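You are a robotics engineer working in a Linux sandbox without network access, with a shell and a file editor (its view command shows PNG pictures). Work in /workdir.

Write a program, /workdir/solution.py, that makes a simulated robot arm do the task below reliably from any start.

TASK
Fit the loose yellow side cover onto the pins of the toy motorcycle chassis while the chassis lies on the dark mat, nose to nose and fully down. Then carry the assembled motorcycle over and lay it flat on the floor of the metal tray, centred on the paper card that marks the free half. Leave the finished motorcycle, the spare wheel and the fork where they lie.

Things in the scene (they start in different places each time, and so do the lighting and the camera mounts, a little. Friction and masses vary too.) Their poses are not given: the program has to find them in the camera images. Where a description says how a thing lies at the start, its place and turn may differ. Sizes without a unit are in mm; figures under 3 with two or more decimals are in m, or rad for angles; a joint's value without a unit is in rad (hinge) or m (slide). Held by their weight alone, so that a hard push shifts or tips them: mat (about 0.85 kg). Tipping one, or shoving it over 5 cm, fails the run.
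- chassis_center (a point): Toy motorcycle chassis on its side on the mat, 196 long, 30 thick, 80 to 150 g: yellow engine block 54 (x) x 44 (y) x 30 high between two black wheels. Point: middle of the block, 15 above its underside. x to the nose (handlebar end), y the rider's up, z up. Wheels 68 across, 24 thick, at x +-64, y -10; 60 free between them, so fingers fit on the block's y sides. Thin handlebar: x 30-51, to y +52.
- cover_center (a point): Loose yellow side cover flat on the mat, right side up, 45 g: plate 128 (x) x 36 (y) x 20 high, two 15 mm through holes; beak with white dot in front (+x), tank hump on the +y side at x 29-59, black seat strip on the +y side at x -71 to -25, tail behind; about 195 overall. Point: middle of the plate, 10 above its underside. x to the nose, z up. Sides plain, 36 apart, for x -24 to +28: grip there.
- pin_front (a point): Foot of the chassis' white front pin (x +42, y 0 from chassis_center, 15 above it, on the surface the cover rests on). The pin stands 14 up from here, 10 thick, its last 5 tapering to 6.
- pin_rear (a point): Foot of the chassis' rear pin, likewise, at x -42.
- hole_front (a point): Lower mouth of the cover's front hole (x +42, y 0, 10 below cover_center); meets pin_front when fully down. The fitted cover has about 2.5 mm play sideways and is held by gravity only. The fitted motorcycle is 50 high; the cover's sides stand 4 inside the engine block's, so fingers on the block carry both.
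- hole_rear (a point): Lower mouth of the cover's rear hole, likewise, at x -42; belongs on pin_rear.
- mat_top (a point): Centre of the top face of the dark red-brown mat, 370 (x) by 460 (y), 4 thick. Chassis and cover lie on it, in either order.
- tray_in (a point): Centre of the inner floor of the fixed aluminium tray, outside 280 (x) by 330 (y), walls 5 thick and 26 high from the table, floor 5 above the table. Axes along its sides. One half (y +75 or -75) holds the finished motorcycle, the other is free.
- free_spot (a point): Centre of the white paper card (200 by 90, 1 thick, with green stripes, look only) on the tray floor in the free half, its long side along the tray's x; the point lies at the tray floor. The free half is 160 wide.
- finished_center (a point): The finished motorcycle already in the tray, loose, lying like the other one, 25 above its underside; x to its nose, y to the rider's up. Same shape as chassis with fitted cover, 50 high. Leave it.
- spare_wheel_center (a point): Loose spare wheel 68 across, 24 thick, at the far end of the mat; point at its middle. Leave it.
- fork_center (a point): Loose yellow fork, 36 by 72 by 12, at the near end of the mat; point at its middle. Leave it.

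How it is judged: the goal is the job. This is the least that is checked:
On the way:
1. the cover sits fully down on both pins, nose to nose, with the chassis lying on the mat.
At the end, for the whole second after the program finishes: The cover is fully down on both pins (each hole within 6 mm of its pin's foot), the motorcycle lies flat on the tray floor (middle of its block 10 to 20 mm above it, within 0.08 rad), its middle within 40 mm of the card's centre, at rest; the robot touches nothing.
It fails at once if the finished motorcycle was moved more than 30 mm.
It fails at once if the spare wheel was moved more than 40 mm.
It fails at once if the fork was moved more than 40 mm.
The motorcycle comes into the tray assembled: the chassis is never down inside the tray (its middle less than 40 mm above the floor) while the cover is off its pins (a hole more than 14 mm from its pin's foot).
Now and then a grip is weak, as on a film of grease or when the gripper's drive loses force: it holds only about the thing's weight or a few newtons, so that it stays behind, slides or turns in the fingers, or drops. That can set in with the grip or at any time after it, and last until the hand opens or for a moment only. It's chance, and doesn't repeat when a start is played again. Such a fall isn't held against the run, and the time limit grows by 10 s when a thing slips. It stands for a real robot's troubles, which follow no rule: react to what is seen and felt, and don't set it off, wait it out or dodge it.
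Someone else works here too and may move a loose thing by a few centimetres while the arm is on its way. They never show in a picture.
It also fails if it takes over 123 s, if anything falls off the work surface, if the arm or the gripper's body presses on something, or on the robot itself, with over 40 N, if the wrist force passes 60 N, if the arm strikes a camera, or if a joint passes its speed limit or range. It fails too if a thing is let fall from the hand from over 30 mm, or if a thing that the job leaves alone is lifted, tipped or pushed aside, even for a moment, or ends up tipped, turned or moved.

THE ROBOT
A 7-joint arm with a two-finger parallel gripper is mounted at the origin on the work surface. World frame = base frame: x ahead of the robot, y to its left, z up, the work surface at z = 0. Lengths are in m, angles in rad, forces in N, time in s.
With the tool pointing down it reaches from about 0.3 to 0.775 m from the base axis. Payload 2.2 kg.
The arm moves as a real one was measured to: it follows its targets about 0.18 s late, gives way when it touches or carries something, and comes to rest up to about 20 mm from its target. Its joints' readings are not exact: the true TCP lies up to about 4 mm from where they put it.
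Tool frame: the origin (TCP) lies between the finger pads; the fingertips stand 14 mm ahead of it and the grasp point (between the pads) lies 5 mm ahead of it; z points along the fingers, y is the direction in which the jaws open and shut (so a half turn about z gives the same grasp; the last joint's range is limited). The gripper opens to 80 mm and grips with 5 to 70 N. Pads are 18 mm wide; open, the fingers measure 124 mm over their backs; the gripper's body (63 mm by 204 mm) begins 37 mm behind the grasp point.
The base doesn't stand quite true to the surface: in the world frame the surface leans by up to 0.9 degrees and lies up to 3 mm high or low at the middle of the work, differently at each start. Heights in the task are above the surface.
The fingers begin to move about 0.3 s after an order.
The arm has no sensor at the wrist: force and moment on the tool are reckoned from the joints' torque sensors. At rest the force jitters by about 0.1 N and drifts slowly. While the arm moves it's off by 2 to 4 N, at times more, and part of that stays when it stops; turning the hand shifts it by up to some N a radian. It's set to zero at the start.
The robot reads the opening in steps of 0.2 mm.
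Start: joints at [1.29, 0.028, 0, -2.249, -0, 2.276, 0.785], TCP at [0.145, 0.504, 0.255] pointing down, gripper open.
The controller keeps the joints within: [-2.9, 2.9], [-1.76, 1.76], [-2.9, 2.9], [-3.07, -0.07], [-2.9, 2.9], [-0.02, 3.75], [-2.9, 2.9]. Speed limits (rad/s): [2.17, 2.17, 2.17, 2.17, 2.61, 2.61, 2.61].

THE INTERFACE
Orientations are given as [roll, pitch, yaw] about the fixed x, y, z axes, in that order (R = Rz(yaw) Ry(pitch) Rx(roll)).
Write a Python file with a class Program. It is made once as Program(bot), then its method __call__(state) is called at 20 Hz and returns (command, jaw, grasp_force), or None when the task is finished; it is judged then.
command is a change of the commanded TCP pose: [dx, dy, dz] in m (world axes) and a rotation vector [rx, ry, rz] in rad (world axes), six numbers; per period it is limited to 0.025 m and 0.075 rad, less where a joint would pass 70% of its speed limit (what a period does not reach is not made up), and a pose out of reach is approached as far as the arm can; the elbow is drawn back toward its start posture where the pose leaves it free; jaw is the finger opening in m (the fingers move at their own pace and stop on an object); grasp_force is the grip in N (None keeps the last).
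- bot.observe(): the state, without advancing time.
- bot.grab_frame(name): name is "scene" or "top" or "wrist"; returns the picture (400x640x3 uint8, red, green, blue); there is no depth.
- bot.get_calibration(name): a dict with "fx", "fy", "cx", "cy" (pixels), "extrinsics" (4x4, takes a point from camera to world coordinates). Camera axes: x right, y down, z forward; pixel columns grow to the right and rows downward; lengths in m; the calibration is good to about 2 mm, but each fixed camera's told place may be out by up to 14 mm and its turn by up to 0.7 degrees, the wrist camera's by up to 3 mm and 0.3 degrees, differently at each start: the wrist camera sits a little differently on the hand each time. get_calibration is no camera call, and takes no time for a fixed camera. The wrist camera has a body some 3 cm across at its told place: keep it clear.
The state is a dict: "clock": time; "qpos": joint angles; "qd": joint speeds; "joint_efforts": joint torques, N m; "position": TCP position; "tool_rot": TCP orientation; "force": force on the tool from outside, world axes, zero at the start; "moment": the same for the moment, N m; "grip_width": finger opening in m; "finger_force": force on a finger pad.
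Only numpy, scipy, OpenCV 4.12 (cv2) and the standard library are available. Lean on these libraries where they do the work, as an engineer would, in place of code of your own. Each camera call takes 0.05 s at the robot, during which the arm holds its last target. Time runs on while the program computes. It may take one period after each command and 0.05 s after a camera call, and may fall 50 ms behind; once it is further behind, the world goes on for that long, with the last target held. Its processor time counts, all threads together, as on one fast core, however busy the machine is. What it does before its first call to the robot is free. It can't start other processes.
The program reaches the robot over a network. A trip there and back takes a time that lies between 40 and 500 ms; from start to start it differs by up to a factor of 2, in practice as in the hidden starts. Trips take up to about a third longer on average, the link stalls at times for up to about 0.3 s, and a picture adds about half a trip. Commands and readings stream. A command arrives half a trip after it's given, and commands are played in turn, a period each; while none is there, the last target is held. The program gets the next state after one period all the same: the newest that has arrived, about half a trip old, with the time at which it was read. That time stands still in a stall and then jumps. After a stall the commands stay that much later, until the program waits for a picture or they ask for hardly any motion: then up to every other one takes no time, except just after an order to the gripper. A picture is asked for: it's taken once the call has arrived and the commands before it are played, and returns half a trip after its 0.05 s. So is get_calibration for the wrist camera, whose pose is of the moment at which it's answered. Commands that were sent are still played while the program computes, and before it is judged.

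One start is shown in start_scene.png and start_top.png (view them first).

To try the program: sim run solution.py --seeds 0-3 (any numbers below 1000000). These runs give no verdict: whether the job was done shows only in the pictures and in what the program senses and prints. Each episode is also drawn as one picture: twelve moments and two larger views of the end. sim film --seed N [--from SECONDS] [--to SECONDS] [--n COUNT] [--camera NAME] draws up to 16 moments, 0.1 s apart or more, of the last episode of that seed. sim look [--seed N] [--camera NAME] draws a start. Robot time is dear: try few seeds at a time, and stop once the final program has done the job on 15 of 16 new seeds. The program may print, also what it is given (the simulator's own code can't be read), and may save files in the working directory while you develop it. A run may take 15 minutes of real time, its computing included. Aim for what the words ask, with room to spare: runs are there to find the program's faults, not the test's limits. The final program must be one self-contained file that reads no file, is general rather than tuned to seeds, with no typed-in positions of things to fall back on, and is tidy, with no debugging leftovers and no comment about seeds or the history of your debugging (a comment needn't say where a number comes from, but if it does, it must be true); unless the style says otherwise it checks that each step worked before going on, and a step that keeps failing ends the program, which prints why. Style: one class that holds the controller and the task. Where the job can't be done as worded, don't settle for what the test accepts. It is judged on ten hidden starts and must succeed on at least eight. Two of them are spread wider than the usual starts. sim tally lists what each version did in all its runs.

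View /workdir/start_scene.png

View /workdir/start_top.png

```bash
cd /workdir; ls -la; sim --help; sim run --help; sim look --help; sim film --help; nproc; python3 -c "import cv2,scipy,numpy;print(cv2.__version__,scipy.__version__,numpy.__version__)"
```

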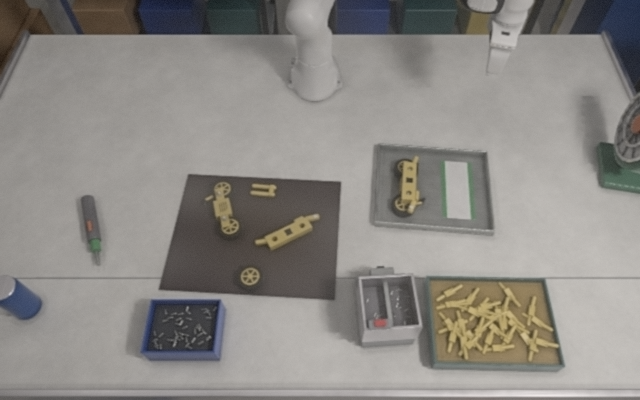

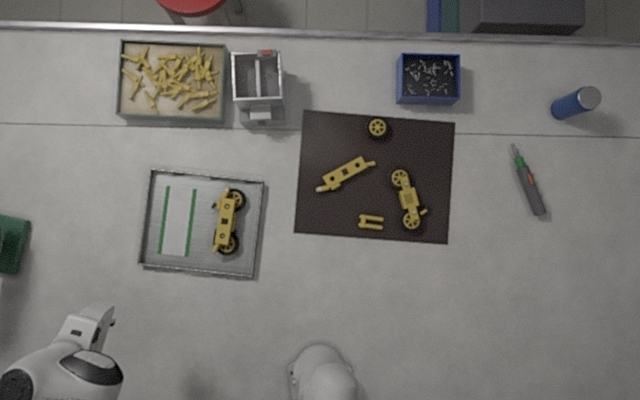

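```text
total 628
drwxr-xr-x  3 agent agent   4096 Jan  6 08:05 .
drwxr-xr-x 23 root  root    4096 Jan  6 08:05 ..
drwxr-xr-x  2 agent agent   4096 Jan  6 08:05 pics
-rw-r--r--  1 agent agent 291233 Jan  1  1970 start_scene.png
-rw-r--r--  1 agent agent 332250 Jan  1  1970 start_top.png
usage: sim [-h] {run,look,film,tally} ...

positional arguments:
  {run,look,film,tally}

options:
  -h, --help            show this help message and exit
usage: sim run [-h] [--seeds SEEDS] [--film] program

positional arguments:
  program

options:
  -h, --help     show this help message and exit
  --seeds SEEDS
  --film
usage: sim look [-h] [--seed SEED] [--camera CAMERA]

options:
  -h, --help       show this help message and exit
  --seed SEED
  --camera CAMERA
usage: sim film [-h] [--seed SEED] [--from START] [--to STOP] [--n N]
                [--camera CAMERA]

options:
  -h, --help       show this help message and exit
  --seed SEED
  --from START
  --to STOP
  --n N
  --camera CAMERA
4
4.12.0 1.16.1 2.3.5
```

```bash
cd /workdir; for s in 1 2 3 4 5 6; do sim look --seed $s --camera top; done; sim look --seed 1 --camera wrist; sim look --seed 1; ls -la pics
```

```text
picture: /workdir/pics/look_1.png
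picture: /workdir/pics/look_2.png
picture: /workdir/pics/look_3.png
picture: /workdir/pics/look_4.png
picture: /workdir/pics/look_5.png
picture: /workdir/pics/look_6.png
picture: /workdir/pics/look_7.png
picture: /workdir/pics/look_8.png
total 2596
drwxr-xr-x 2 agent agent   4096 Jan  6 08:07 .
drwxr-xr-x 3 agent agent   4096 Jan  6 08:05 ..
-rw-r--r-- 1 agent agent 326982 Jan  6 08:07 look_1.png
-rw-r--r-- 1 agent agent 340826 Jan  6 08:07 look_2.png
-rw-r--r-- 1 agent agent 336872 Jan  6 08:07 look_3.png
-rw-r--r-- 1 agent agent 330176 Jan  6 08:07 look_4.png
-rw-r--r-- 1 agent agent 340298 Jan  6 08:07 look_5.png
-rw-r--r-- 1 agent agent 328412 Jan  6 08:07 look_6.png
-rw-r--r-- 1 agent agent 315993 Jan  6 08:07 look_7.png
-rw-r--r-- 1 agent agent 308240 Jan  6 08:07 look_8.png
```

```bash
cd /workdir; python3 -c "
import cv2,numpy as np
im=[cv2.imread(f'pics/look_{i}.png') for i in range(1,9)]
cv2.imwrite('m.png',np.vstack([np.hstack(im[i:i+2]) for i in range(0,8,2)]))"
```

View /workdir/m.png

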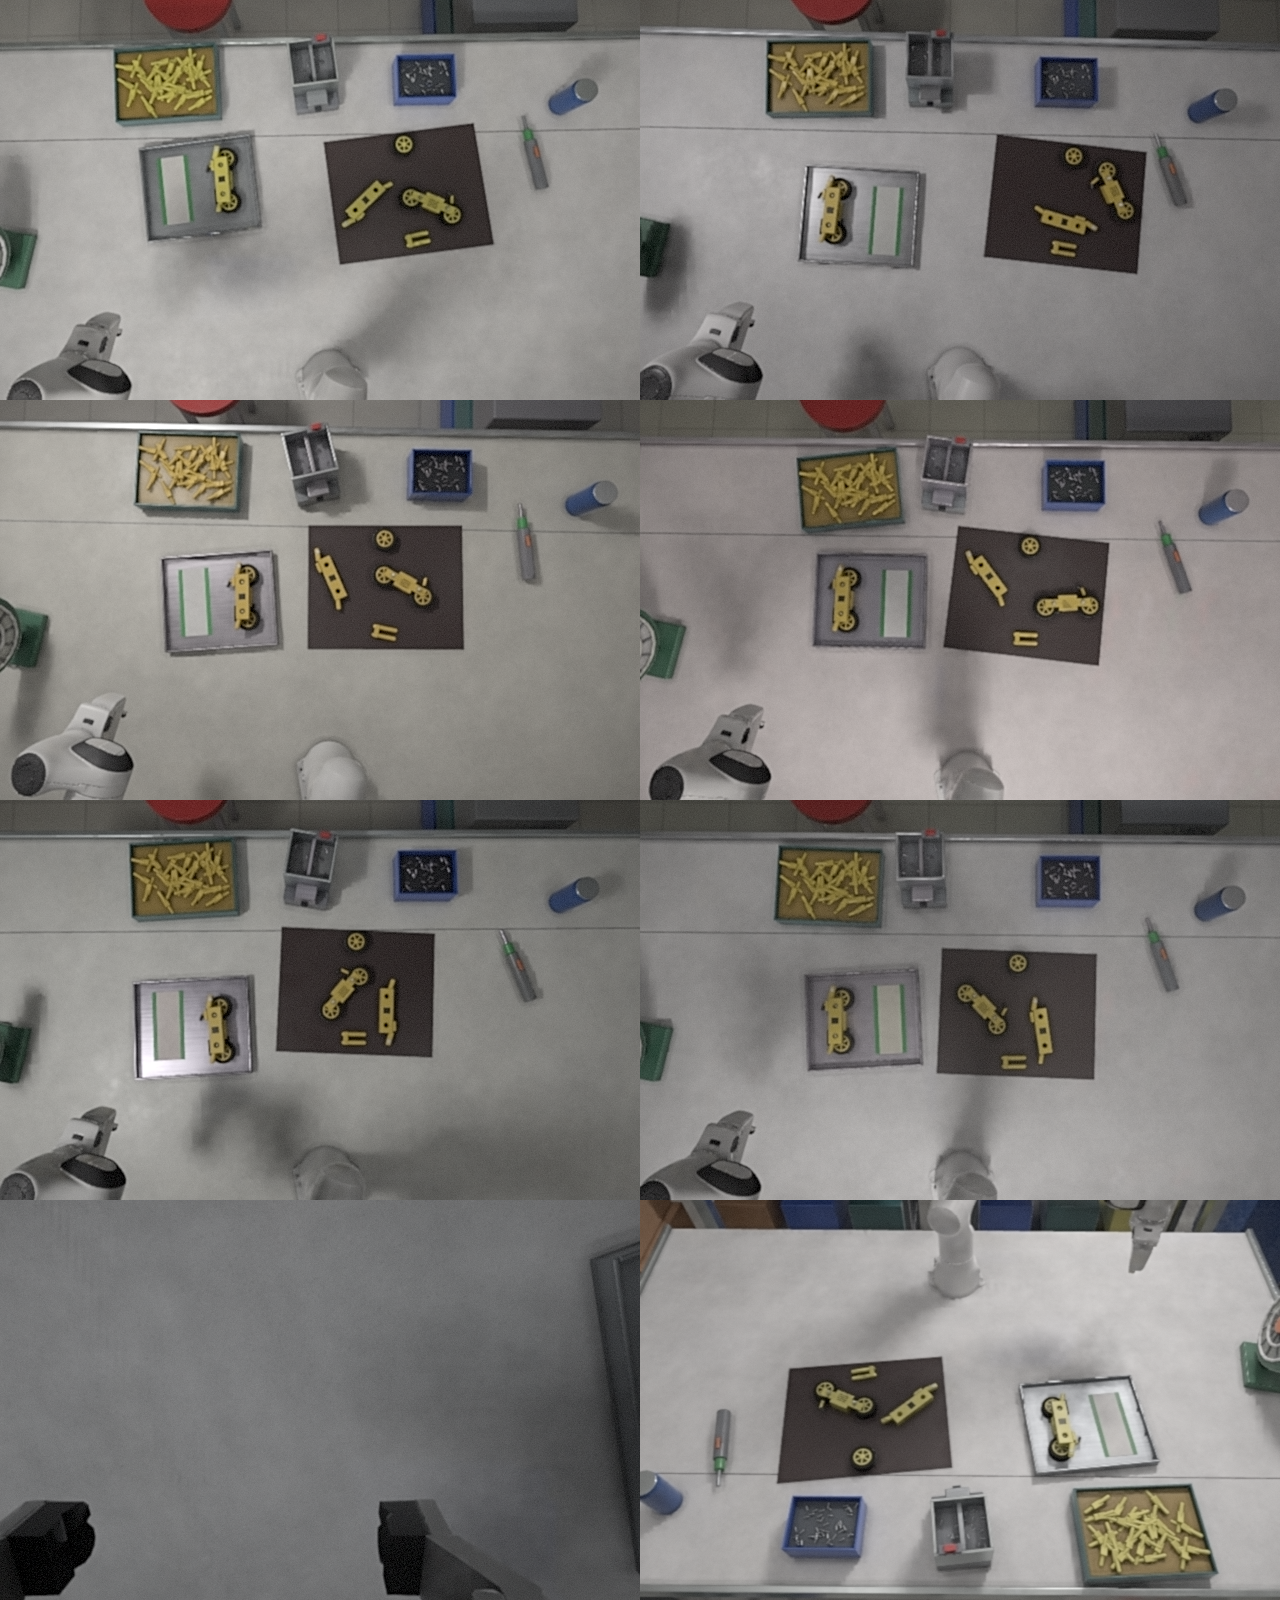

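```bash
cd /workdir; mkdir -p d; cat > ex1.py <<'E'
import numpy as np, cv2, pickle
from scipy.spatial.transform import Rotation as Rot
np.set_printoptions(precision=4,suppress=True,linewidth=200)
class Program:
    def __init__(s,bot):
        s.bot=bot; s.g=s.run(); s.log=[]; s.shots=[]; s.jaw=.08
    def __call__(s,st):
        s.st=st
        if not s.log:
            s.p=np.array(st['position']); s.R=Rot.from_euler('xyz',st['tool_rot']); print(st)
        s.log.append((dict(st),s.p.copy(),s.R.as_rotvec()))
        try: c=next(s.g)
        except StopIteration:
            pickle.dump((s.log,s.shots),open('d/ex1.pkl','wb')); return None
        return c,s.jaw,20
    def move(s,p,yaw,v=.3):
        R=Rot.from_euler('xyz',[np.pi,0,yaw]); dp=np.array(p)-s.p; dr=(R*s.R.inv()).as_rotvec()
        n=int(max(np.linalg.norm(dp)/v,np.linalg.norm(dr)/.8,.4)*1.5*20)
        u=np.linspace(0,1,n+1); u=u*u*(3-2*u)
        for d in np.diff(u):
            s.p=s.p+d*dp; s.R=Rot.from_rotvec(d*dr)*s.R
            yield np.r_[d*dp,d*dr]
    def wait(s,t):
        for i in range(int(t*20)): yield np.zeros(6)
    def shot(s,n):
        t0=s.bot.observe()['clock']
        im=s.bot.grab_frame(n); t1=s.bot.observe()['clock']; c=s.bot.get_calibration(n); o=s.bot.observe()
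        s.shots.append((n,im,c,o)); cv2.imwrite(f'd/ex1_{len(s.shots)}.png',im[:,:,::-1])
        T=np.eye(4);T[:3,:3]=Rot.from_euler('xyz',o['tool_rot']).as_matrix();T[:3,3]=o['position']
        print(n,t0,t1,o['clock'],'err',np.array(o['position'])-s.p,(Rot.from_euler('xyz',o['tool_rot'])*s.R.inv()).as_rotvec(),'q',np.array(o['qpos']),'F',np.array(o['force']))
        if n=='wrist': print(np.linalg.inv(T)@np.array(c['extrinsics']))
        if len(s.shots)<4: print(c)
    def run(s):
        s.shot('top'); s.shot('scene'); s.shot('wrist')
        for p,y in [([.45,.4,.25],0.6),([.5,-.2,.3],0),([.53,-.29,.2],0),([.53,-.29,.12],0),([.53,-.29,.12],1.2),([.53,-.29,.08],1.2),([.53,-.1,.2],0),([.53,-.1,.12],-.8),([.53,-.1,.07],-.8),([.53,-.1,.2],0),([.53,.3,.2],0),([.53,.3,.12],0)]:
            yield from s.move(p,y); yield from s.wait(2); s.shot('wrist')
        for d in [.001,.002,.004,-.001,-.002,-.004]:
            yield from s.move(s.p+d,0); yield from s.wait(1.5)
            print(d,np.array(s.st['position'])-s.p)
E
sim run ex1.py --seeds 1
```

```text
seed 1: ran (62.6 s)
  peaks (forces smoothed over 0.04 s; joint_speed as a share of its limit): {'wrist_N': 1.84, 'joint_speed': 0.4}
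  printed:
    {'clock': 0.0, 'qpos': array([ 1.2899,  0.0324,  0.0001, -2.2493,  0.    ,  2.2766,  0.7854]), 'qd': array([-0.002 , -0.0001,  0.0024,  0.0021,  0.0013,  0.0013,  0.001 ]), 'joint_efforts': array([ -0.3601, -29.8807,  -0.3147,  21.5136,   0.4845,   2.4564,   0.0289]), 'position': array([0.1453, 0.5039, 0.2521]), 'tool_rot': array([-3.1416,  0.0051,  1.29  ]), 'force': array([0., 0., 0.]), 'moment': array([ 0.0036, -0.0083,  0.0024]), 'finger_force': 0.0, 'grip_width': 0.08058499999999999}
    top 0.0 0.225 0.225 err [ 0. -0.  0.] [ 0. -0. -0.] q [ 1.2899  0.0324  0.0001 -2.2493  0.      2.2766  0.7854] F [-0.0564 -0.0433 -0.0246]
    {'fx': 409.4791876830288, 'fy': 409.4791876830288, 'cx': 317.8730204491766, 'cy': 199.05328720010365, 'extrinsics': array([[-0.0199, -0.9973,  0.071 ,  0.4085],
           [-0.9998,  0.0204,  0.0051,  0.0314],
           [-0.0066, -0.0709, -0.9975,  1.211 ],
           [ 0.    ,  0.    ,  0.    ,  1.    ]])}
    scene 0.225 0.55 0.55 err [-0.  0. -0.] [-0. -0.  0.] q [ 1.2899  0.0324  0.0001 -2.2493 -0.      2.2766  0.7854] F [-0.0868  0.0382  0.1106]
    {'fx': 501.3811046841094, 'fy': 501.3811046841094, 'cx': 326.7900077281479, 'cy': 197.43627431355216, 'extrinsics': array([[-0.009 ,  0.8414, -0.5404,  1.2473],
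           [ 0.9999,  0.0123,  0.0026,  0.0362],
           [ 0.0089, -0.5403, -0.8414,  1.2119],
           [ 0.    ,  0.    ,  0.    ,  1.    ]])}
    wrist 0.55 0.8583 1.0667 err [ 0. -0.  0.] [-0. -0.  0.] q [ 1.2899  0.0324  0.0001 -2.2493 -0.      2.2766  0.7854] F [-0.0946  0.069   0.0347]
    [[-0.0002 -0.9504 -0.311   0.0665]
     [ 1.     -0.0002 -0.0001  0.0216]
     [-0.     -0.311   0.9504 -0.0782]
     [ 0.      0.      0.      1.    ]]
    {'fx': 384.441448775359, 'fy': 384.441448775359, 'cx': 319.5221161688566, 'cy': 192.63704214980567, 'extrinsics': array([[ 0.9608, -0.2632, -0.0876,  0.1846],
           [-0.2773, -0.9116, -0.3034,  0.5622],
           [ 0.    ,  0.3158, -0.9488,  0.33  ],
           [ 0.    ,  0.    ,  0.    ,  1.    ]])}
    wrist 4.6667 5.0083 5.1917 err [-0.0032 -0.0007 -0.0043] [ 0.0184 -0.0073  0.0152] q [ 0.8384  0.2376 -0.1165 -1.9972  0.0468  2.2503  0.8664] F [-4.0898  0.2306 -0.044 ]
    [[-0.0002 -0.9504 -0.311   0.0665]
     [ 1.     -0.0002 -0.      0.0216]
     [-0.     -0.311   0.9504 -0.0782]
     [ 0.      0.      0.      1.    ]]
    wrist 10.2 10.55 10.7333 err [-0.0042  0.0025 -0.0027] [-0.0204 -0.0142 -0.011 ] q [-0.175  -0.0141 -0.1999 -2.1856 -0.0205  2.1923  0.4334] F [-7.3238  1.3066  1.0625]
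    [[-0.0002 -0.9504 -0.311   0.0665]
     [ 1.     -0.0002 -0.0001  0.0216]
     [-0.     -0.311   0.9504 -0.0782]
     [ 0.      0.      0.      1.    ]]
    wrist 13.3833 13.7333 13.9167 err [-0.0018  0.0045 -0.0061] [ 0.0073 -0.0041 -0.0105] q [-0.4023  0.3247 -0.0991 -2.0141  0.0553  2.3367  0.2613] F [-6.865  -0.5216  0.3457]
    [[-0.0002 -0.9504 -0.311   0.0665]
     [ 1.     -0.0002 -0.0001  0.0216]
     [-0.     -0.311   0.9504 -0.0782]
     [ 0.      0.      0.      1.    ]]
    wrist 16.525 16.8833 17.0667 err [-0.0025  0.0042 -0.0063] [ 0.0084  0.0029 -0.0029] q [-0.4547  0.4705 -0.0433 -2.0272  0.0423  2.4903  0.2613] F [-7.5758  1.4832  0.9779]
    [[-0.0002 -0.9504 -0.311   0.0665]
     [ 1.     -0.0002 -0.      0.0216]
     [-0.     -0.311   0.9504 -0.0782]
     [ 0.      0.      0.      1.    ]]
    wrist 21.2667 21.6 21.7917 err [-0.0029  0.0031 -0.0058] [-0.0003  0.0061 -0.013 ] q [-0.5712  0.4705  0.074  -2.0272 -0.0605  2.4904 -0.8585] F [ 0.9351 -1.7583 -0.1301]
    [[-0.0002 -0.9504 -0.311   0.0664]
     [ 1.     -0.0002 -0.0001  0.0216]
     [-0.     -0.311   0.9504 -0.0782]
     [ 0.      0.      0.      1.    ]]
    wrist 24.375 24.7333 24.9167 err [-0.0057  0.0046 -0.0024] [ 0.0036  0.0118 -0.0128] q [-0.5331  0.5408  0.0344 -2.0258 -0.0364  2.5539 -0.8749] F [0.4497 1.3295 1.9493]
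    [[-0.0002 -0.9504 -0.311   0.0665]
     [ 1.     -0.0002 -0.      0.0216]
     [-0.     -0.311   0.9504 -0.0782]
     [ 0.      0.      0.      1.    ]]
    wrist 29.1167 29.45 29.65 err [ 0.0064  0.0004 -0.006 ] [ 0.0028 -0.0136  0.0162] q [-0.1399  0.1786 -0.0449 -2.2325  0.0202  2.4237  0.57  ] F [-5.4574 -0.1933 -1.8566]
    [[-0.0002 -0.9504 -0.311   0.0665]
     [ 1.     -0.0002 -0.0001  0.0216]
     [-0.     -0.311   0.9504 -0.0782]
     [ 0.      0.      0.      1.    ]]
    wrist 33.1 33.4583 33.6417 err [-0.0022  0.001  -0.    ] [-0.0042  0.0079  0.0179] q [-0.1224  0.3164 -0.0601 -2.2658  0.0244  2.5746  1.3672] F [-9.6176  2.947   1.4337]
    [[-0.0002 -0.9504 -0.311   0.0665]
     [ 1.     -0.0002 -0.0001  0.0216]
     [-0.     -0.311   0.9504 -0.0782]
     [ 0.      0.      0.      1.    ]]
    wrist 36.2167 36.5833 36.7667 err [-0.0062  0.0021 -0.0028] [-0.0023  0.0081  0.015 ] q [-0.1468  0.4333 -0.0344 -2.2661  0.0244  2.6916  1.3703] F [-8.781   3.8391  2.4461]
    [[-0.0002 -0.9504 -0.311   0.0665]
     [ 1.     -0.0002 -0.      0.0216]
     [-0.     -0.311   0.9504 -0.0782]
     [ 0.      0.      0.      1.    ]]
    wrist 40.225 40.6583 40.8417 err [-0.0001  0.0022 -0.0061] [-0.003  -0.0156 -0.0183] q [-0.2372  0.1605  0.0549 -2.2593 -0.0139  2.4355  0.631 ] F [-4.8297  1.4599 -0.9376]
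    [[-0.0002 -0.9504 -0.311   0.0665]
     [ 1.     -0.0002 -0.0001  0.0216]
     [-0.     -0.311   0.9504 -0.0782]
     [ 0.      0.      0.      1.    ]]
    wrist 44.8417 45.1917 45.375 err [-0.0031 -0.0025 -0.0034] [-0.0036 -0.0205  0.0083] q [ 0.4224  0.3264  0.0985 -2.0074 -0.0627  2.3474  1.3362] F [-6.3869  1.2567 -0.6815]
    [[-0.0002 -0.9504 -0.311   0.0665]
     [ 1.     -0.0002 -0.0001  0.0216]
     [-0.     -0.311   0.9504 -0.0782]
     [ 0.      0.      0.      1.    ]]
    wrist 47.9667 48.3083 48.5 err [-0.0033 -0.0019 -0.0063] [-0.0137  0.0006 -0.0004] q [ 0.4803  0.483   0.0372 -2.0052 -0.047   2.4801  1.3362] F [-6.0128 -0.2916  2.143 ]
    [[-0.0002 -0.9504 -0.311   0.0665]
     [ 1.     -0.0002 -0.      0.0216]
     [-0.     -0.311   0.9504 -0.0782]
     [ 0.      0.      0.      1.    ]]
    0.001 [-0.0032 -0.0017 -0.0062]
    0.002 [-0.003  -0.0016 -0.0056]
    0.004 [-0.0026 -0.0014 -0.0045]
    -0.001 [-0.0014 -0.0007 -0.0035]
    -0.002 [ 0.0009  0.0008 -0.0015]
    -0.004 [ 0.0015  0.0015 -0.0015]
seed 1 drawn, picture: /workdir/pics/film_1_1.png
1 run
```

```bash
cd /workdir; python3 -c "
import cv2,numpy as np
im=[cv2.imread(f'd/ex1_{i}.png') for i in [5,6,7,8,9,10,11,12,14,15]]
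cv2.imwrite('m.png',np.vstack([np.hstack(im[i:i+2]) for i in range(0,10,2)]))"
```

View /workdir/m.png

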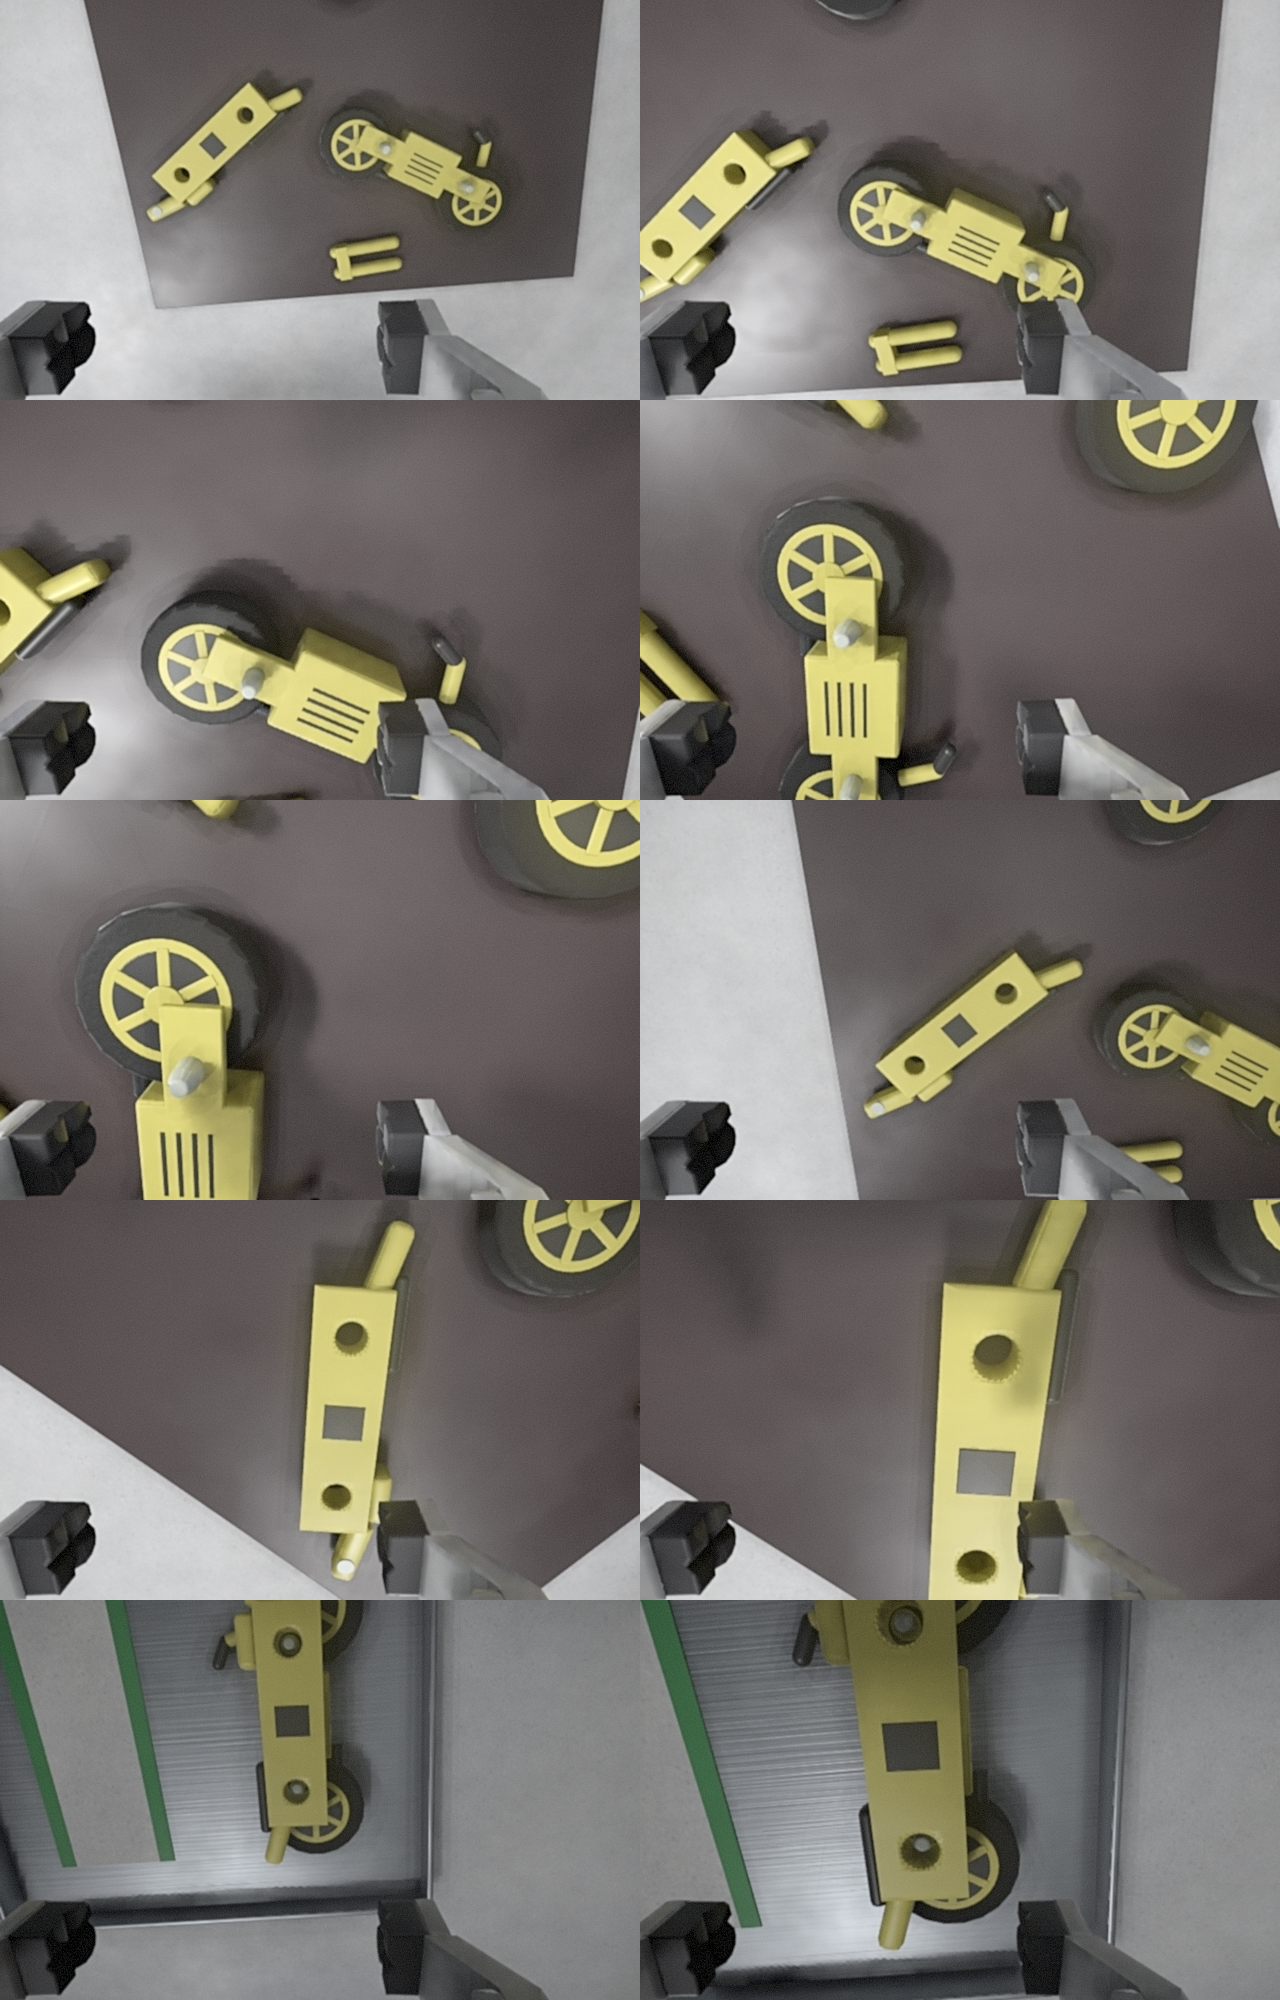

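```bash
cd /workdir; python3 -c "import matplotlib; print(matplotlib.__version__)"; cat > an1.py <<'E'
import pickle,numpy as np,cv2
from scipy.spatial.transform import Rotation as Rot
np.set_printoptions(precision=1,suppress=True,linewidth=200)
log,shots=pickle.load(open('d/ex1.pkl','rb'))
DH=[(0,.333,0),(0,0,-np.pi/2),(0,.316,np.pi/2),(.0825,0,np.pi/2),(-.0825,.384,-np.pi/2),(0,0,np.pi/2),(.088,0,np.pi/2)]
def fk(q):
    T=np.eye(4);Ts=[]
    for (a,d,al),t in zip(DH,q):
        c,s,ca,sa=np.cos(t),np.sin(t),np.cos(al),np.sin(al)
        T=T@np.array([[c,-s,0,a],[s*ca,c*ca,-sa,-sa*d],[s*sa,c*sa,ca,ca*d],[0,0,0,1]]);Ts.append(T)
    return Ts
if __name__=='__main__':
  for n,im,c,o in shots[2:6]:
    T=fk(o['qpos'])[-1]; print(1000*T[:3,:3].T@(o['position']-T[:3,3]))
  for i,(st,p,r) in enumerate(log):
    if 190<i<400 and i%3==0 or i>930 and i%5==0:
        e=np.r_[st['position']-p,(Rot.from_euler('xyz',st['tool_rot'])*Rot.from_rotvec(r).inv()).as_rotvec()]
        print(i,'%.2f'%st['clock'],p*1000,e*1000,st['qpos']*1000,st['force'])
E
python3 an1.py
```

```bash
cd /workdir; python3 -c "
import cv2,numpy as np
a=cv2.imread('d/ex1_6.png')[120:330,0:480]; b=cv2.imread('d/ex1_8.png')[80:400,100:340];c=cv2.imread('d/ex1_11.png')[0:400,270:450]
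a=cv2.resize(a,None,fx=3,fy=3,interpolation=cv2.INTER_CUBIC);b=cv2.resize(b,(720,960),interpolation=cv2.INTER_CUBIC);c=cv2.resize(c,(432,960),interpolation=cv2.INTER_CUBIC)
cv2.imwrite('m.png',np.vstack([a,np.hstack([b,c,np.zeros((960,288,3),np.uint8)])]))"
```

View /workdir/m.png

```text
[ -0.   -0.  205.6]
[ -0.   -0.  205.6]
[ -0.   -0.  205.6]
[ -0.   -0.  205.6]
192 11.73 [ 530. -290.  200.] [-12.8   5.2  -2.1 -12.5  11.6 -15.4] [ -311.6   297.9  -195.3 -2047.6    56.   2335.    263.2] [-5.7  0.2 -2.1]
195 11.88 [ 530. -290.  200.] [ -8.2   1.7  -8.6 -12.8  15.4 -14.3] [ -322.2   324.5  -186.3 -2025.7    56.3  2336.7   261.3] [-6.9 -0.1 -1.4]
198 12.04 [ 530. -290.  200.] [ -4.    3.1  -5.9 -13.4   7.9  -9.5] [ -327.    324.7  -176.6 -2018.2    56.3  2336.7   261.3] [-6.7 -0.8 -1.2]
201 12.18 [ 530. -290.  200.] [ -2.8   3.4  -5.2 -12.    5.   -8.5] [ -333.9   324.7  -168.5 -2015.9    56.3  2336.7   261.3] [-6.7 -0.9 -1.3]
204 12.32 [ 530. -290.  200.] [-2.9  3.3 -5.4 -9.7  4.1 -9.5] [ -342.4   324.7  -160.5 -2015.7    56.3  2336.7   261.3] [-6.8 -0.9 -0.8]
207 12.49 [ 530. -290.  200.] [ -2.9   3.2  -5.6  -7.    3.1 -10.2] [ -351.6   324.7  -151.6 -2015.7    56.3  2336.7   261.3] [-6.8 -0.8 -0.4]
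210 12.63 [ 530. -290.  200.] [ -2.8   3.5  -5.7  -5.    2.1 -10.2] [ -358.4   324.7  -144.4 -2015.5    56.3  2336.7   261.3] [-7.  -0.5  0.1]
213 12.78 [ 530. -290.  200.] [ -2.6   3.7  -5.8  -2.9   1.1 -10.2] [ -365.3   324.7  -137.2 -2015.2    56.3  2336.7   261.3] [-7.4 -0.5  0.1]
216 12.93 [ 530. -290.  200.] [ -2.4   3.9  -5.8  -1.    0.1 -10.3] [ -371.8   324.7  -130.4 -2015.     56.3  2336.7   261.3] [-7.1 -0.5  0.1]
219 13.08 [ 530. -290.  200.] [ -2.3   4.   -5.9   0.8  -0.8 -10.5] [ -378.    324.7  -124.1 -2014.8    56.3  2336.7   261.3] [-7.  -0.7  0.3]
222 13.22 [ 530. -290.  200.] [ -2.2   4.2  -6.    2.4  -1.6 -10.6] [ -383.5   324.7  -118.4 -2014.6    56.3  2336.7   261.3] [-7.3 -0.8  0.3]
225 13.38 [ 530. -290.  200.] [ -2.    4.3  -6.    4.1  -2.5 -10.7] [ -389.3   324.7  -112.4 -2014.5    56.3  2336.7   261.3] [-7.  -0.8  0.5]
228 14.07 [ 530.  -290.   187.5] [ -1.8   4.6   6.4   7.3  -4.1 -10.3] [ -402.3   324.7   -98.9 -2014.1    55.3  2336.7   261.3] [-6.9 -0.6  0.5]
231 14.22 [ 530. -290.  160.] [ -1.7   4.6  33.9   7.3  -4.1 -10.3] [ -402.4   324.7   -98.7 -2014.1    55.3  2336.7   261.3] [-6.8 -0.5  0.4]
234 14.38 [ 530.  -290.   132.5] [ -1.7   4.8  60.2   8.3  -3.7 -10.1] [ -405.7   326.8   -95.2 -2014.1    55.1  2338.1   261.3] [-7.2 -0.3  1.5]
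237 14.52 [ 530. -290.  120.] [ -1.    4.   60.    6.1  -5.5 -10.5] [ -411.3   349.1   -89.4 -2018.2    55.1  2367.3   261.3] [-6.8  1.   2.2]
240 14.67 [ 530. -290.  120.] [ -1.3   3.6  31.2   3.2  -2.9 -10.5] [ -417.4   400.    -82.2 -2026.4    55.1  2425.5   261.3] [-6.2  1.7  1. ]
243 14.82 [ 530. -290.  120.] [-2.1  3.8  4.1  2.8  3.3 -9.8] [ -422.    451.4   -76.2 -2027.2    55.1  2472.6   261.3] [-5.5  1.2  0.3]
246 14.95 [ 530. -290.  120.] [-2.8  4.3 -5.9  4.1  6.6 -9.6] [ -424.9   470.3   -72.6 -2027.2    55.1  2488.    261.3] [-6.7  2.4  0.5]
249 15.12 [ 530. -290.  120.] [-2.5  4.3 -6.   4.8  4.9 -9.9] [ -428.1   470.5   -69.4 -2027.2    55.1  2489.3   261.3] [-6.9  1.7  1.2]
252 15.27 [ 530. -290.  120.] [ -2.5   4.3  -6.    5.9   4.2 -10.2] [ -431.    470.5   -66.6 -2027.2    55.1  2489.6   261.3] [-6.9  1.8  1. ]
255 15.42 [ 530. -290.  120.] [ -2.4   4.4  -6.    6.7   3.7 -10.1] [ -433.8   470.5   -63.8 -2027.2    54.6  2489.7   261.3] [-6.8  1.7  1. ]
258 15.53 [ 530. -290.  120.] [-2.4  4.4 -6.1  7.   3.5 -9.5] [ -435.9   470.5   -61.7 -2027.2    53.5  2489.8   261.3] [-6.8  1.6  0.9]
261 15.71 [ 530. -290.  120.] [-2.4  4.4 -6.1  7.2  3.4 -8.5] [ -438.9   470.5   -58.7 -2027.2    51.8  2489.9   261.3] [-7.   1.6  0.8]
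264 15.88 [ 530. -290.  120.] [-2.5  4.3 -6.1  7.4  3.3 -7.7] [ -441.3   470.5   -56.4 -2027.2    50.4  2490.    261.3] [-7.1  1.6  0.7]
267 16.02 [ 530. -290.  120.] [-2.5  4.3 -6.2  7.5  3.3 -6.9] [ -443.3   470.5   -54.4 -2027.2    49.1  2490.    261.3] [-7.3  1.6  0.9]
270 16.17 [ 530. -290.  120.] [-2.5  4.3 -6.2  7.7  3.2 -6.1] [ -445.4   470.5   -52.3 -2027.2    47.8  2490.1   261.3] [-7.2  1.5  0.9]
273 16.31 [ 530. -290.  120.] [-2.5  4.3 -6.2  7.8  3.2 -5.4] [ -447.3   470.5   -50.4 -2027.2    46.6  2490.1   261.3] [-7.3  1.5  0.8]
276 16.47 [ 530. -290.  120.] [-2.5  4.3 -6.2  8.   3.1 -4.7] [ -449.4   470.5   -48.4 -2027.2    45.4  2490.2   261.3] [-7.3  1.5  0.9]
279 17.17 [ 530. -290.  120.] [ -2.5   4.2  -6.3   8.4   2.9 -10.1] [ -454.7   470.5   -43.2 -2027.2    42.3  2490.3   261.3] [-7.6  1.5  1. ]
282 17.32 [ 530. -290.  120.] [ -2.5   4.2  -6.3   8.4   3.  -45.8] [ -454.7   470.5   -43.2 -2027.2    42.3  2490.3   261.3] [-7.6  1.6  1. ]
285 17.46 [ 530. -290.  120.] [  -2.5    4.3   -6.3    7.8    3.6 -106. ] [ -455.5   470.5   -42.1 -2027.2    40.6  2490.3   261.3] [-7.5  1.5  1.2]
288 17.62 [ 530. -290.  120.] [  -2.3    4.7   -6.4    5.4    5.  -176.5] [ -460.3   470.5   -36.1 -2027.2    31.9  2490.4   256.4] [-7.6  1.6  0.9]
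291 17.77 [ 530. -290.  120.] [  -2.1    5.2   -6.4    5.     5.5 -232.9] [ -468.8   470.5   -26.6 -2027.2    24.3  2490.4   219.2] [-7.4  2.2  0.7]
294 17.92 [ 530. -290.  120.] [  -2.2    5.1   -6.5    5.5    5.6 -274.6] [ -482.1   470.5   -13.6 -2027.2    15.5  2490.4   154.5] [-6.3  1.9  1.3]
297 18.07 [ 530. -290.  120.] [  -2.3    4.8   -6.5    6.2    5.5 -304.1] [ -498.3   470.5     2.2 -2027.2     5.   2490.4    70.8] [-6.3  1.5  0.8]
300 18.22 [ 530. -290.  120.] [  -2.4    4.7   -6.5    7.     5.2 -321.9] [ -515.8   470.5    19.6 -2027.2    -6.7  2490.4   -26.6] [-5.3 -1.   1.6]
303 18.38 [ 530. -290.  120.] [  -2.3    4.7   -6.3    7.7    4.5 -321.5] [ -534.9   470.5    38.8 -2027.2   -19.5  2490.4  -139.7] [-4.6 -0.7  1.6]
306 18.52 [ 530. -290.  120.] [  -2.2    4.7   -6.1    8.3    3.8 -315.9] [ -552.7   470.5    56.7 -2027.2   -31.6  2490.4  -252.2] [-4.6 -0.4  1. ]
309 18.66 [ 530. -290.  120.] [  -2.1    4.6   -5.8    8.8    3.  -316.9] [ -567.2   470.5    71.4 -2027.2   -41.4  2490.4  -349.1] [-2.6 -1.   0.6]
312 18.82 [ 530. -290.  120.] [  -1.9    4.6   -5.5    9.1    1.9 -283.3] [ -583.1   470.5    87.4 -2027.2   -52.4  2490.4  -464.4] [-1.8 -0.9 -0.7]
315 18.96 [ 530. -290.  120.] [  -1.8    4.6   -5.2    9.4    0.9 -249. ] [ -595.3   470.5    99.8 -2027.2   -60.8  2490.4  -562.4] [-0.9 -2.4  0.2]
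318 19.11 [ 530. -290.  120.] [  -1.7    4.6   -4.9    9.5   -0.1 -196.1] [ -605.4   470.5   110.1 -2027.2   -67.8  2490.4  -655.6] [-0.7 -2.3 -0.6]
321 19.27 [ 530. -290.  120.] [  -1.5    4.6   -4.7    9.6   -1.  -127.2] [ -612.2   470.5   117.1 -2027.2   -72.5  2490.4  -737.3] [-0.3 -1.6 -0.1]
324 19.41 [ 530. -290.  120.] [ -1.5   4.7  -4.6   9.6  -1.5 -71.6] [ -614.4   470.5   119.4 -2027.2   -73.9  2490.4  -791.9] [ 1.  -1.5 -0.8]
327 19.57 [ 530. -290.  120.] [ -1.5   4.7  -4.6   9.6  -1.7 -36.4] [ -614.4   470.5   119.5 -2027.2   -73.9  2490.4  -827. ] [ 0.8 -1.7 -0.7]
330 19.72 [ 530. -290.  120.] [ -1.5   4.7  -4.6   9.6  -1.8 -25.7] [ -614.4   470.5   119.5 -2027.2   -73.9  2490.4  -837.7] [ 0.2 -1.5 -0.6]
333 19.86 [ 530. -290.  120.] [ -1.5   4.7  -4.6   9.6  -1.8 -22.3] [ -614.4   470.5   119.5 -2027.2   -73.9  2490.4  -841.1] [ 0.3 -1.9 -0.8]
336 20.02 [ 530. -290.  120.] [ -1.5   4.7  -4.6   9.6  -1.8 -20.4] [ -614.4   470.5   119.4 -2027.2   -73.9  2490.4  -843.1] [ 0.3 -1.8 -0.7]
339 20.17 [ 530. -290.  120.] [ -1.7   4.4  -4.6   9.3  -1.6 -19.2] [ -614.2   470.5   118.6 -2027.2   -73.9  2490.4  -844.8] [ 0.4 -1.5 -0.8]
342 20.32 [ 530. -290.  120.] [ -2.1   3.7  -4.8   7.8  -0.5 -18.2] [ -611.3   470.5   114.5 -2027.2   -73.9  2490.4  -846.5] [ 0.4 -1.4 -1.1]
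345 20.46 [ 530. -290.  120.] [ -2.3   3.4  -4.9   5.9   0.8 -17.1] [ -606.4   470.5   109.5 -2027.2   -73.9  2490.4  -847.3] [ 0.6 -1.2 -1.1]
348 20.61 [ 530. -290.  120.] [ -2.4   3.4  -5.1   3.9   2.1 -15.8] [ -600.9   470.5   104.2 -2027.2   -73.9  2490.4  -847.9] [ 0.8 -1.5 -0.8]
351 20.76 [ 530. -290.  120.] [ -2.5   3.3  -5.2   2.    3.4 -14.6] [ -595.8   470.5    99.1 -2027.2   -73.9  2490.4  -848.5] [ 0.6 -1.8 -0.2]
354 20.92 [ 530. -290.  120.] [ -2.7   3.1  -5.3   0.2   4.6 -13.6] [ -591.    470.5    94.  -2027.2   -73.6  2490.4  -849.4] [ 0.6 -1.8 -0.6]
357 21.07 [ 530. -290.  120.] [ -2.8   3.   -5.5  -0.2   5.1 -13.3] [ -586.6   470.5    89.5 -2027.2   -71.2  2490.4  -851.3] [ 0.7 -1.8 -0.3]
360 21.22 [ 530. -290.  120.] [ -2.8   3.   -5.6  -0.2   5.4 -13.2] [ -582.3   470.5    85.1 -2027.2   -68.1  2490.4  -853.4] [ 1.  -1.9 -0.4]
363 21.90 [ 530. -290.  117.] [ -2.9   3.   -2.8  -0.3   6.1 -13. ] [ -571.2   470.5    73.9 -2027.2   -60.5  2490.4  -858.5] [ 0.8 -1.8 -0. ]
366 22.03 [ 530. -290.  105.] [ -2.9   3.    9.2  -0.3   6.1 -13.1] [ -571.2   470.5    73.8 -2027.2   -60.5  2490.4  -858.5] [ 0.8 -1.8 -0.2]
369 22.19 [ 530.  -290.    90.4] [ -3.    2.9  23.8  -0.4   6.3 -13.2] [ -570.1   470.5    72.6 -2027.2   -59.8  2490.4  -859.1] [ 0.8 -1.8 -0.2]
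372 22.34 [ 530.  -290.    80.8] [ -3.5   3.   31.3   0.    8.4 -13.2] [ -566.3   474.     68.6 -2027.2   -58.4  2492.   -859.8] [ 0.7 -1.7  1.3]
375 22.49 [ 530. -290.   80.] [ -3.8   3.5  21.8   0.5   8.8 -13.1] [ -561.9   494.     64.1 -2027.2   -58.   2511.5  -859.9] [ 0.3 -1.2  2.3]
378 22.65 [ 530. -290.   80.] [ -5.    4.3   6.2   2.1  10.2 -12.8] [ -557.9   524.1    59.4 -2027.2   -57.9  2539.7  -860.2] [-0.5  0.7  1.8]
381 22.79 [ 530. -290.   80.] [ -6.1   4.7  -1.9   3.6  12.1 -12.7] [ -555.4   539.3    56.3 -2027.2   -56.8  2552.7  -861.3] [0.8 0.8 1.4]
384 22.94 [ 530. -290.   80.] [ -6.    4.6  -2.5   3.7  12.  -12.8] [ -553.2   540.8    54.  -2026.7   -54.6  2553.8  -862.9] [0.8 1.1 2. ]
387 23.08 [ 530. -290.   80.] [ -5.7   4.6  -2.3   3.6  11.5 -12.8] [ -551.1   540.8    52.  -2026.1   -52.5  2553.8  -864.2] [0.4 1.4 2. ]
390 23.24 [ 530. -290.   80.] [ -5.7   4.6  -2.3   3.6  11.5 -12.8] [ -548.7   540.8    49.8 -2026.    -50.4  2553.8  -865.5] [0.4 1.2 1.9]
393 23.38 [ 530. -290.   80.] [ -5.7   4.6  -2.4   3.7  11.6 -12.8] [ -546.8   540.8    48.  -2026.    -48.7  2553.8  -866.6] [0.5 1.2 1.9]
396 23.54 [ 530. -290.   80.] [ -5.7   4.6  -2.4   3.7  11.6 -12.8] [ -544.9   540.8    46.1 -2026.    -47.   2553.8  -867.8] [0.4 1.3 2. ]
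399 23.69 [ 530. -290.   80.] [ -5.7   4.6  -2.4   3.7  11.7 -12.8] [ -543.2   540.8    44.3 -2026.    -45.4  2553.8  -868.9] [0.5 1.3 1.9]
935 54.29 [537. 307. 127.] [ -2.6  -1.4  -4.5  -3.5 -19.5  -6.3] [  508.1   483.     13.6 -1982.2   -31.1  2480.1  1336.2] [-8.1 -0.2  0. ]
940 54.54 [537. 307. 127.] [ -2.6  -1.4  -4.5  -3.5 -19.5  -6.4] [  508.4   483.     13.3 -1982.2   -30.9  2480.1  1336.2] [-8.1 -0.2  0. ]
945 54.78 [537. 307. 127.] [ -2.6  -1.4  -4.5  -3.5 -19.5  -6.5] [  508.7   483.     13.  -1982.2   -30.7  2480.1  1336.2] [-8.  -0.3 -0. ]
950 55.04 [536.6 306.6 126.6] [ -2.2  -1.   -4.1  -3.5 -19.6  -6.6] [  509.    483.     12.7 -1982.2   -30.5  2480.1  1336.2] [-8.1 -0.2 -0.1]
955 55.28 [536.1 306.1 126.1] [ -1.6  -0.5  -3.6  -3.6 -19.6  -6.7] [  509.2   483.     12.5 -1982.2   -30.4  2480.1  1336.2] [-8.1 -0.1 -0.1]
960 55.54 [536. 306. 126.] [ -1.5  -0.6  -3.5  -3.7 -19.6  -7.1] [  509.2   483.     12.2 -1982.2   -30.3  2480.1  1336.2] [-8.   0.1 -0.1]
965 55.79 [536. 306. 126.] [ -1.4  -0.7  -3.5  -3.7 -19.6  -7.3] [  509.2   483.     12.  -1982.2   -30.2  2480.1  1336.2] [-7.9  0.3 -0. ]
970 56.04 [536. 306. 126.] [ -1.4  -0.7  -3.5  -3.7 -19.6  -7.4] [  509.3   483.     11.8 -1982.1   -30.1  2480.1  1336.2] [-8.   0.3  0. ]
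975 56.28 [536. 306. 126.] [ -1.4  -0.7  -3.5  -3.7 -19.6  -7.4] [  509.5   483.     11.7 -1982.1   -30.1  2480.1  1336.2] [-8.   0.4  0. ]
980 56.54 [536. 306. 126.] [ -1.4  -0.7  -3.5  -3.7 -19.6  -7.5] [  509.6   483.     11.6 -1982.2   -30.   2480.1  1336.2] [-7.9  0.4 -0. ]
985 56.78 [536. 306. 126.] [ -1.4  -0.7  -3.5  -3.7 -19.6  -7.5] [  509.7   483.     11.5 -1982.2   -29.9  2480.1  1336.2] [-8.   0.3 -0. ]
990 57.03 [535.7 305.7 125.7] [ -1.1  -0.4  -3.2  -3.7 -19.6  -7.6] [  509.8   483.     11.4 -1982.2   -29.8  2480.1  1336.2] [-8.   0.4  0. ]
995 57.27 [534.5 304.5 124.5] [  0.1   0.8  -2.   -3.7 -19.6  -7.6] [  509.9   483.     11.3 -1982.2   -29.8  2480.1  1336.2] [-7.9  0.4 -0. ]
1000 57.55 [534. 304. 124.] [  0.7   1.1  -1.5  -3.9 -19.7  -8. ] [  509.9   483.     10.9 -1982.2   -29.7  2480.1  1336.2] [-8.   0.9  0.3]
1005 57.79 [534. 304. 124.] [  0.9   0.8  -1.5  -4.1 -19.8  -8.4] [  509.9   483.     10.4 -1982.2   -29.7  2480.1  1336.2] [-7.6  1.1  0.4]
1010 58.04 [534. 304. 124.] [  0.9   0.8  -1.5  -4.1 -19.8  -8.5] [  509.9   483.     10.3 -1982.2   -29.7  2480.1  1336.2] [-7.7  1.3  0.4]
1015 58.29 [534. 304. 124.] [  0.9   0.8  -1.5  -4.1 -19.8  -8.5] [  509.9   483.     10.3 -1982.1   -29.7  2480.1  1336.2] [-7.7  1.3  0.5]
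1020 58.55 [534. 304. 124.] [  0.9   0.8  -1.5  -4.1 -19.8  -8.6] [  509.9   483.     10.3 -1982.2   -29.7  2480.1  1336.2] [-7.7  1.3  0.4]
1025 58.79 [534. 304. 124.] [  0.9   0.8  -1.5  -4.1 -19.8  -8.6] [  509.9   483.     10.3 -1982.2   -29.6  2480.1  1336.2] [-7.6  1.3  0.4]
1030 59.04 [533.9 303.9 123.9] [  1.    0.9  -1.4  -4.1 -19.8  -8.6] [  509.9   483.     10.3 -1982.2   -29.6  2480.1  1336.2] [-7.7  1.3  0.4]
1035 59.28 [532. 302. 122.] [  2.9   2.8   0.5  -4.1 -19.8  -8.6] [  509.9   483.     10.3 -1982.2   -29.6  2480.1  1336.2] [-7.7  1.3  0.4]
1040 59.54 [530.1 300.1 120.1] [  4.8   4.4   2.3  -4.3 -19.6  -8.9] [  509.9   483.      9.9 -1982.5   -29.6  2480.1  1336.2] [-7.3  1.4  0.5]
1045 59.79 [530. 300. 120.] [  2.9   2.6  -0.   -7.8 -14.7  -9.8] [  509.9   483.      8.9 -1988.5   -29.6  2480.1  1336.2] [-6.7  2.2  0.8]
1050 60.04 [530. 300. 120.] [  1.5   1.5  -1.5  -9.8 -11.6 -10.2] [  509.9   483.      8.4 -1992.1   -29.6  2480.1  1336.2] [-6.1  2.   0.3]
1055 60.30 [530. 300. 120.] [  1.5   1.5  -1.5  -9.8 -11.6 -10.2] [  509.9   483.      8.4 -1992.2   -29.6  2480.1  1336.2] [-6.2  2.1  0.3]
1060 60.55 [530. 300. 120.] [  1.5   1.5  -1.5  -9.8 -11.6 -10.2] [  509.9   483.      8.4 -1992.2   -29.6  2480.1  1336.2] [-6.3  2.   0.3]
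1065 60.79 [530. 300. 120.] [  1.5   1.5  -1.5  -9.8 -11.6 -10.2] [  509.9   483.      8.4 -1992.2   -29.6  2480.1  1336.2] [-6.2  2.   0.2]
1070 61.04 [530. 300. 120.] [  1.5   1.5  -1.5  -9.8 -11.6 -10.2] [  509.9   483.      8.4 -1992.2   -29.6  2480.1  1336.2] [-6.3  2.   0.3]
Traceback (most recent call last):
  File "<string>", line 1, in <module>
    import matplotlib; print(matplotlib.__version__)
    ^^^^^^^^^^^^^^^^^
ModuleNotFoundError: No module named 'matplotlib'
```

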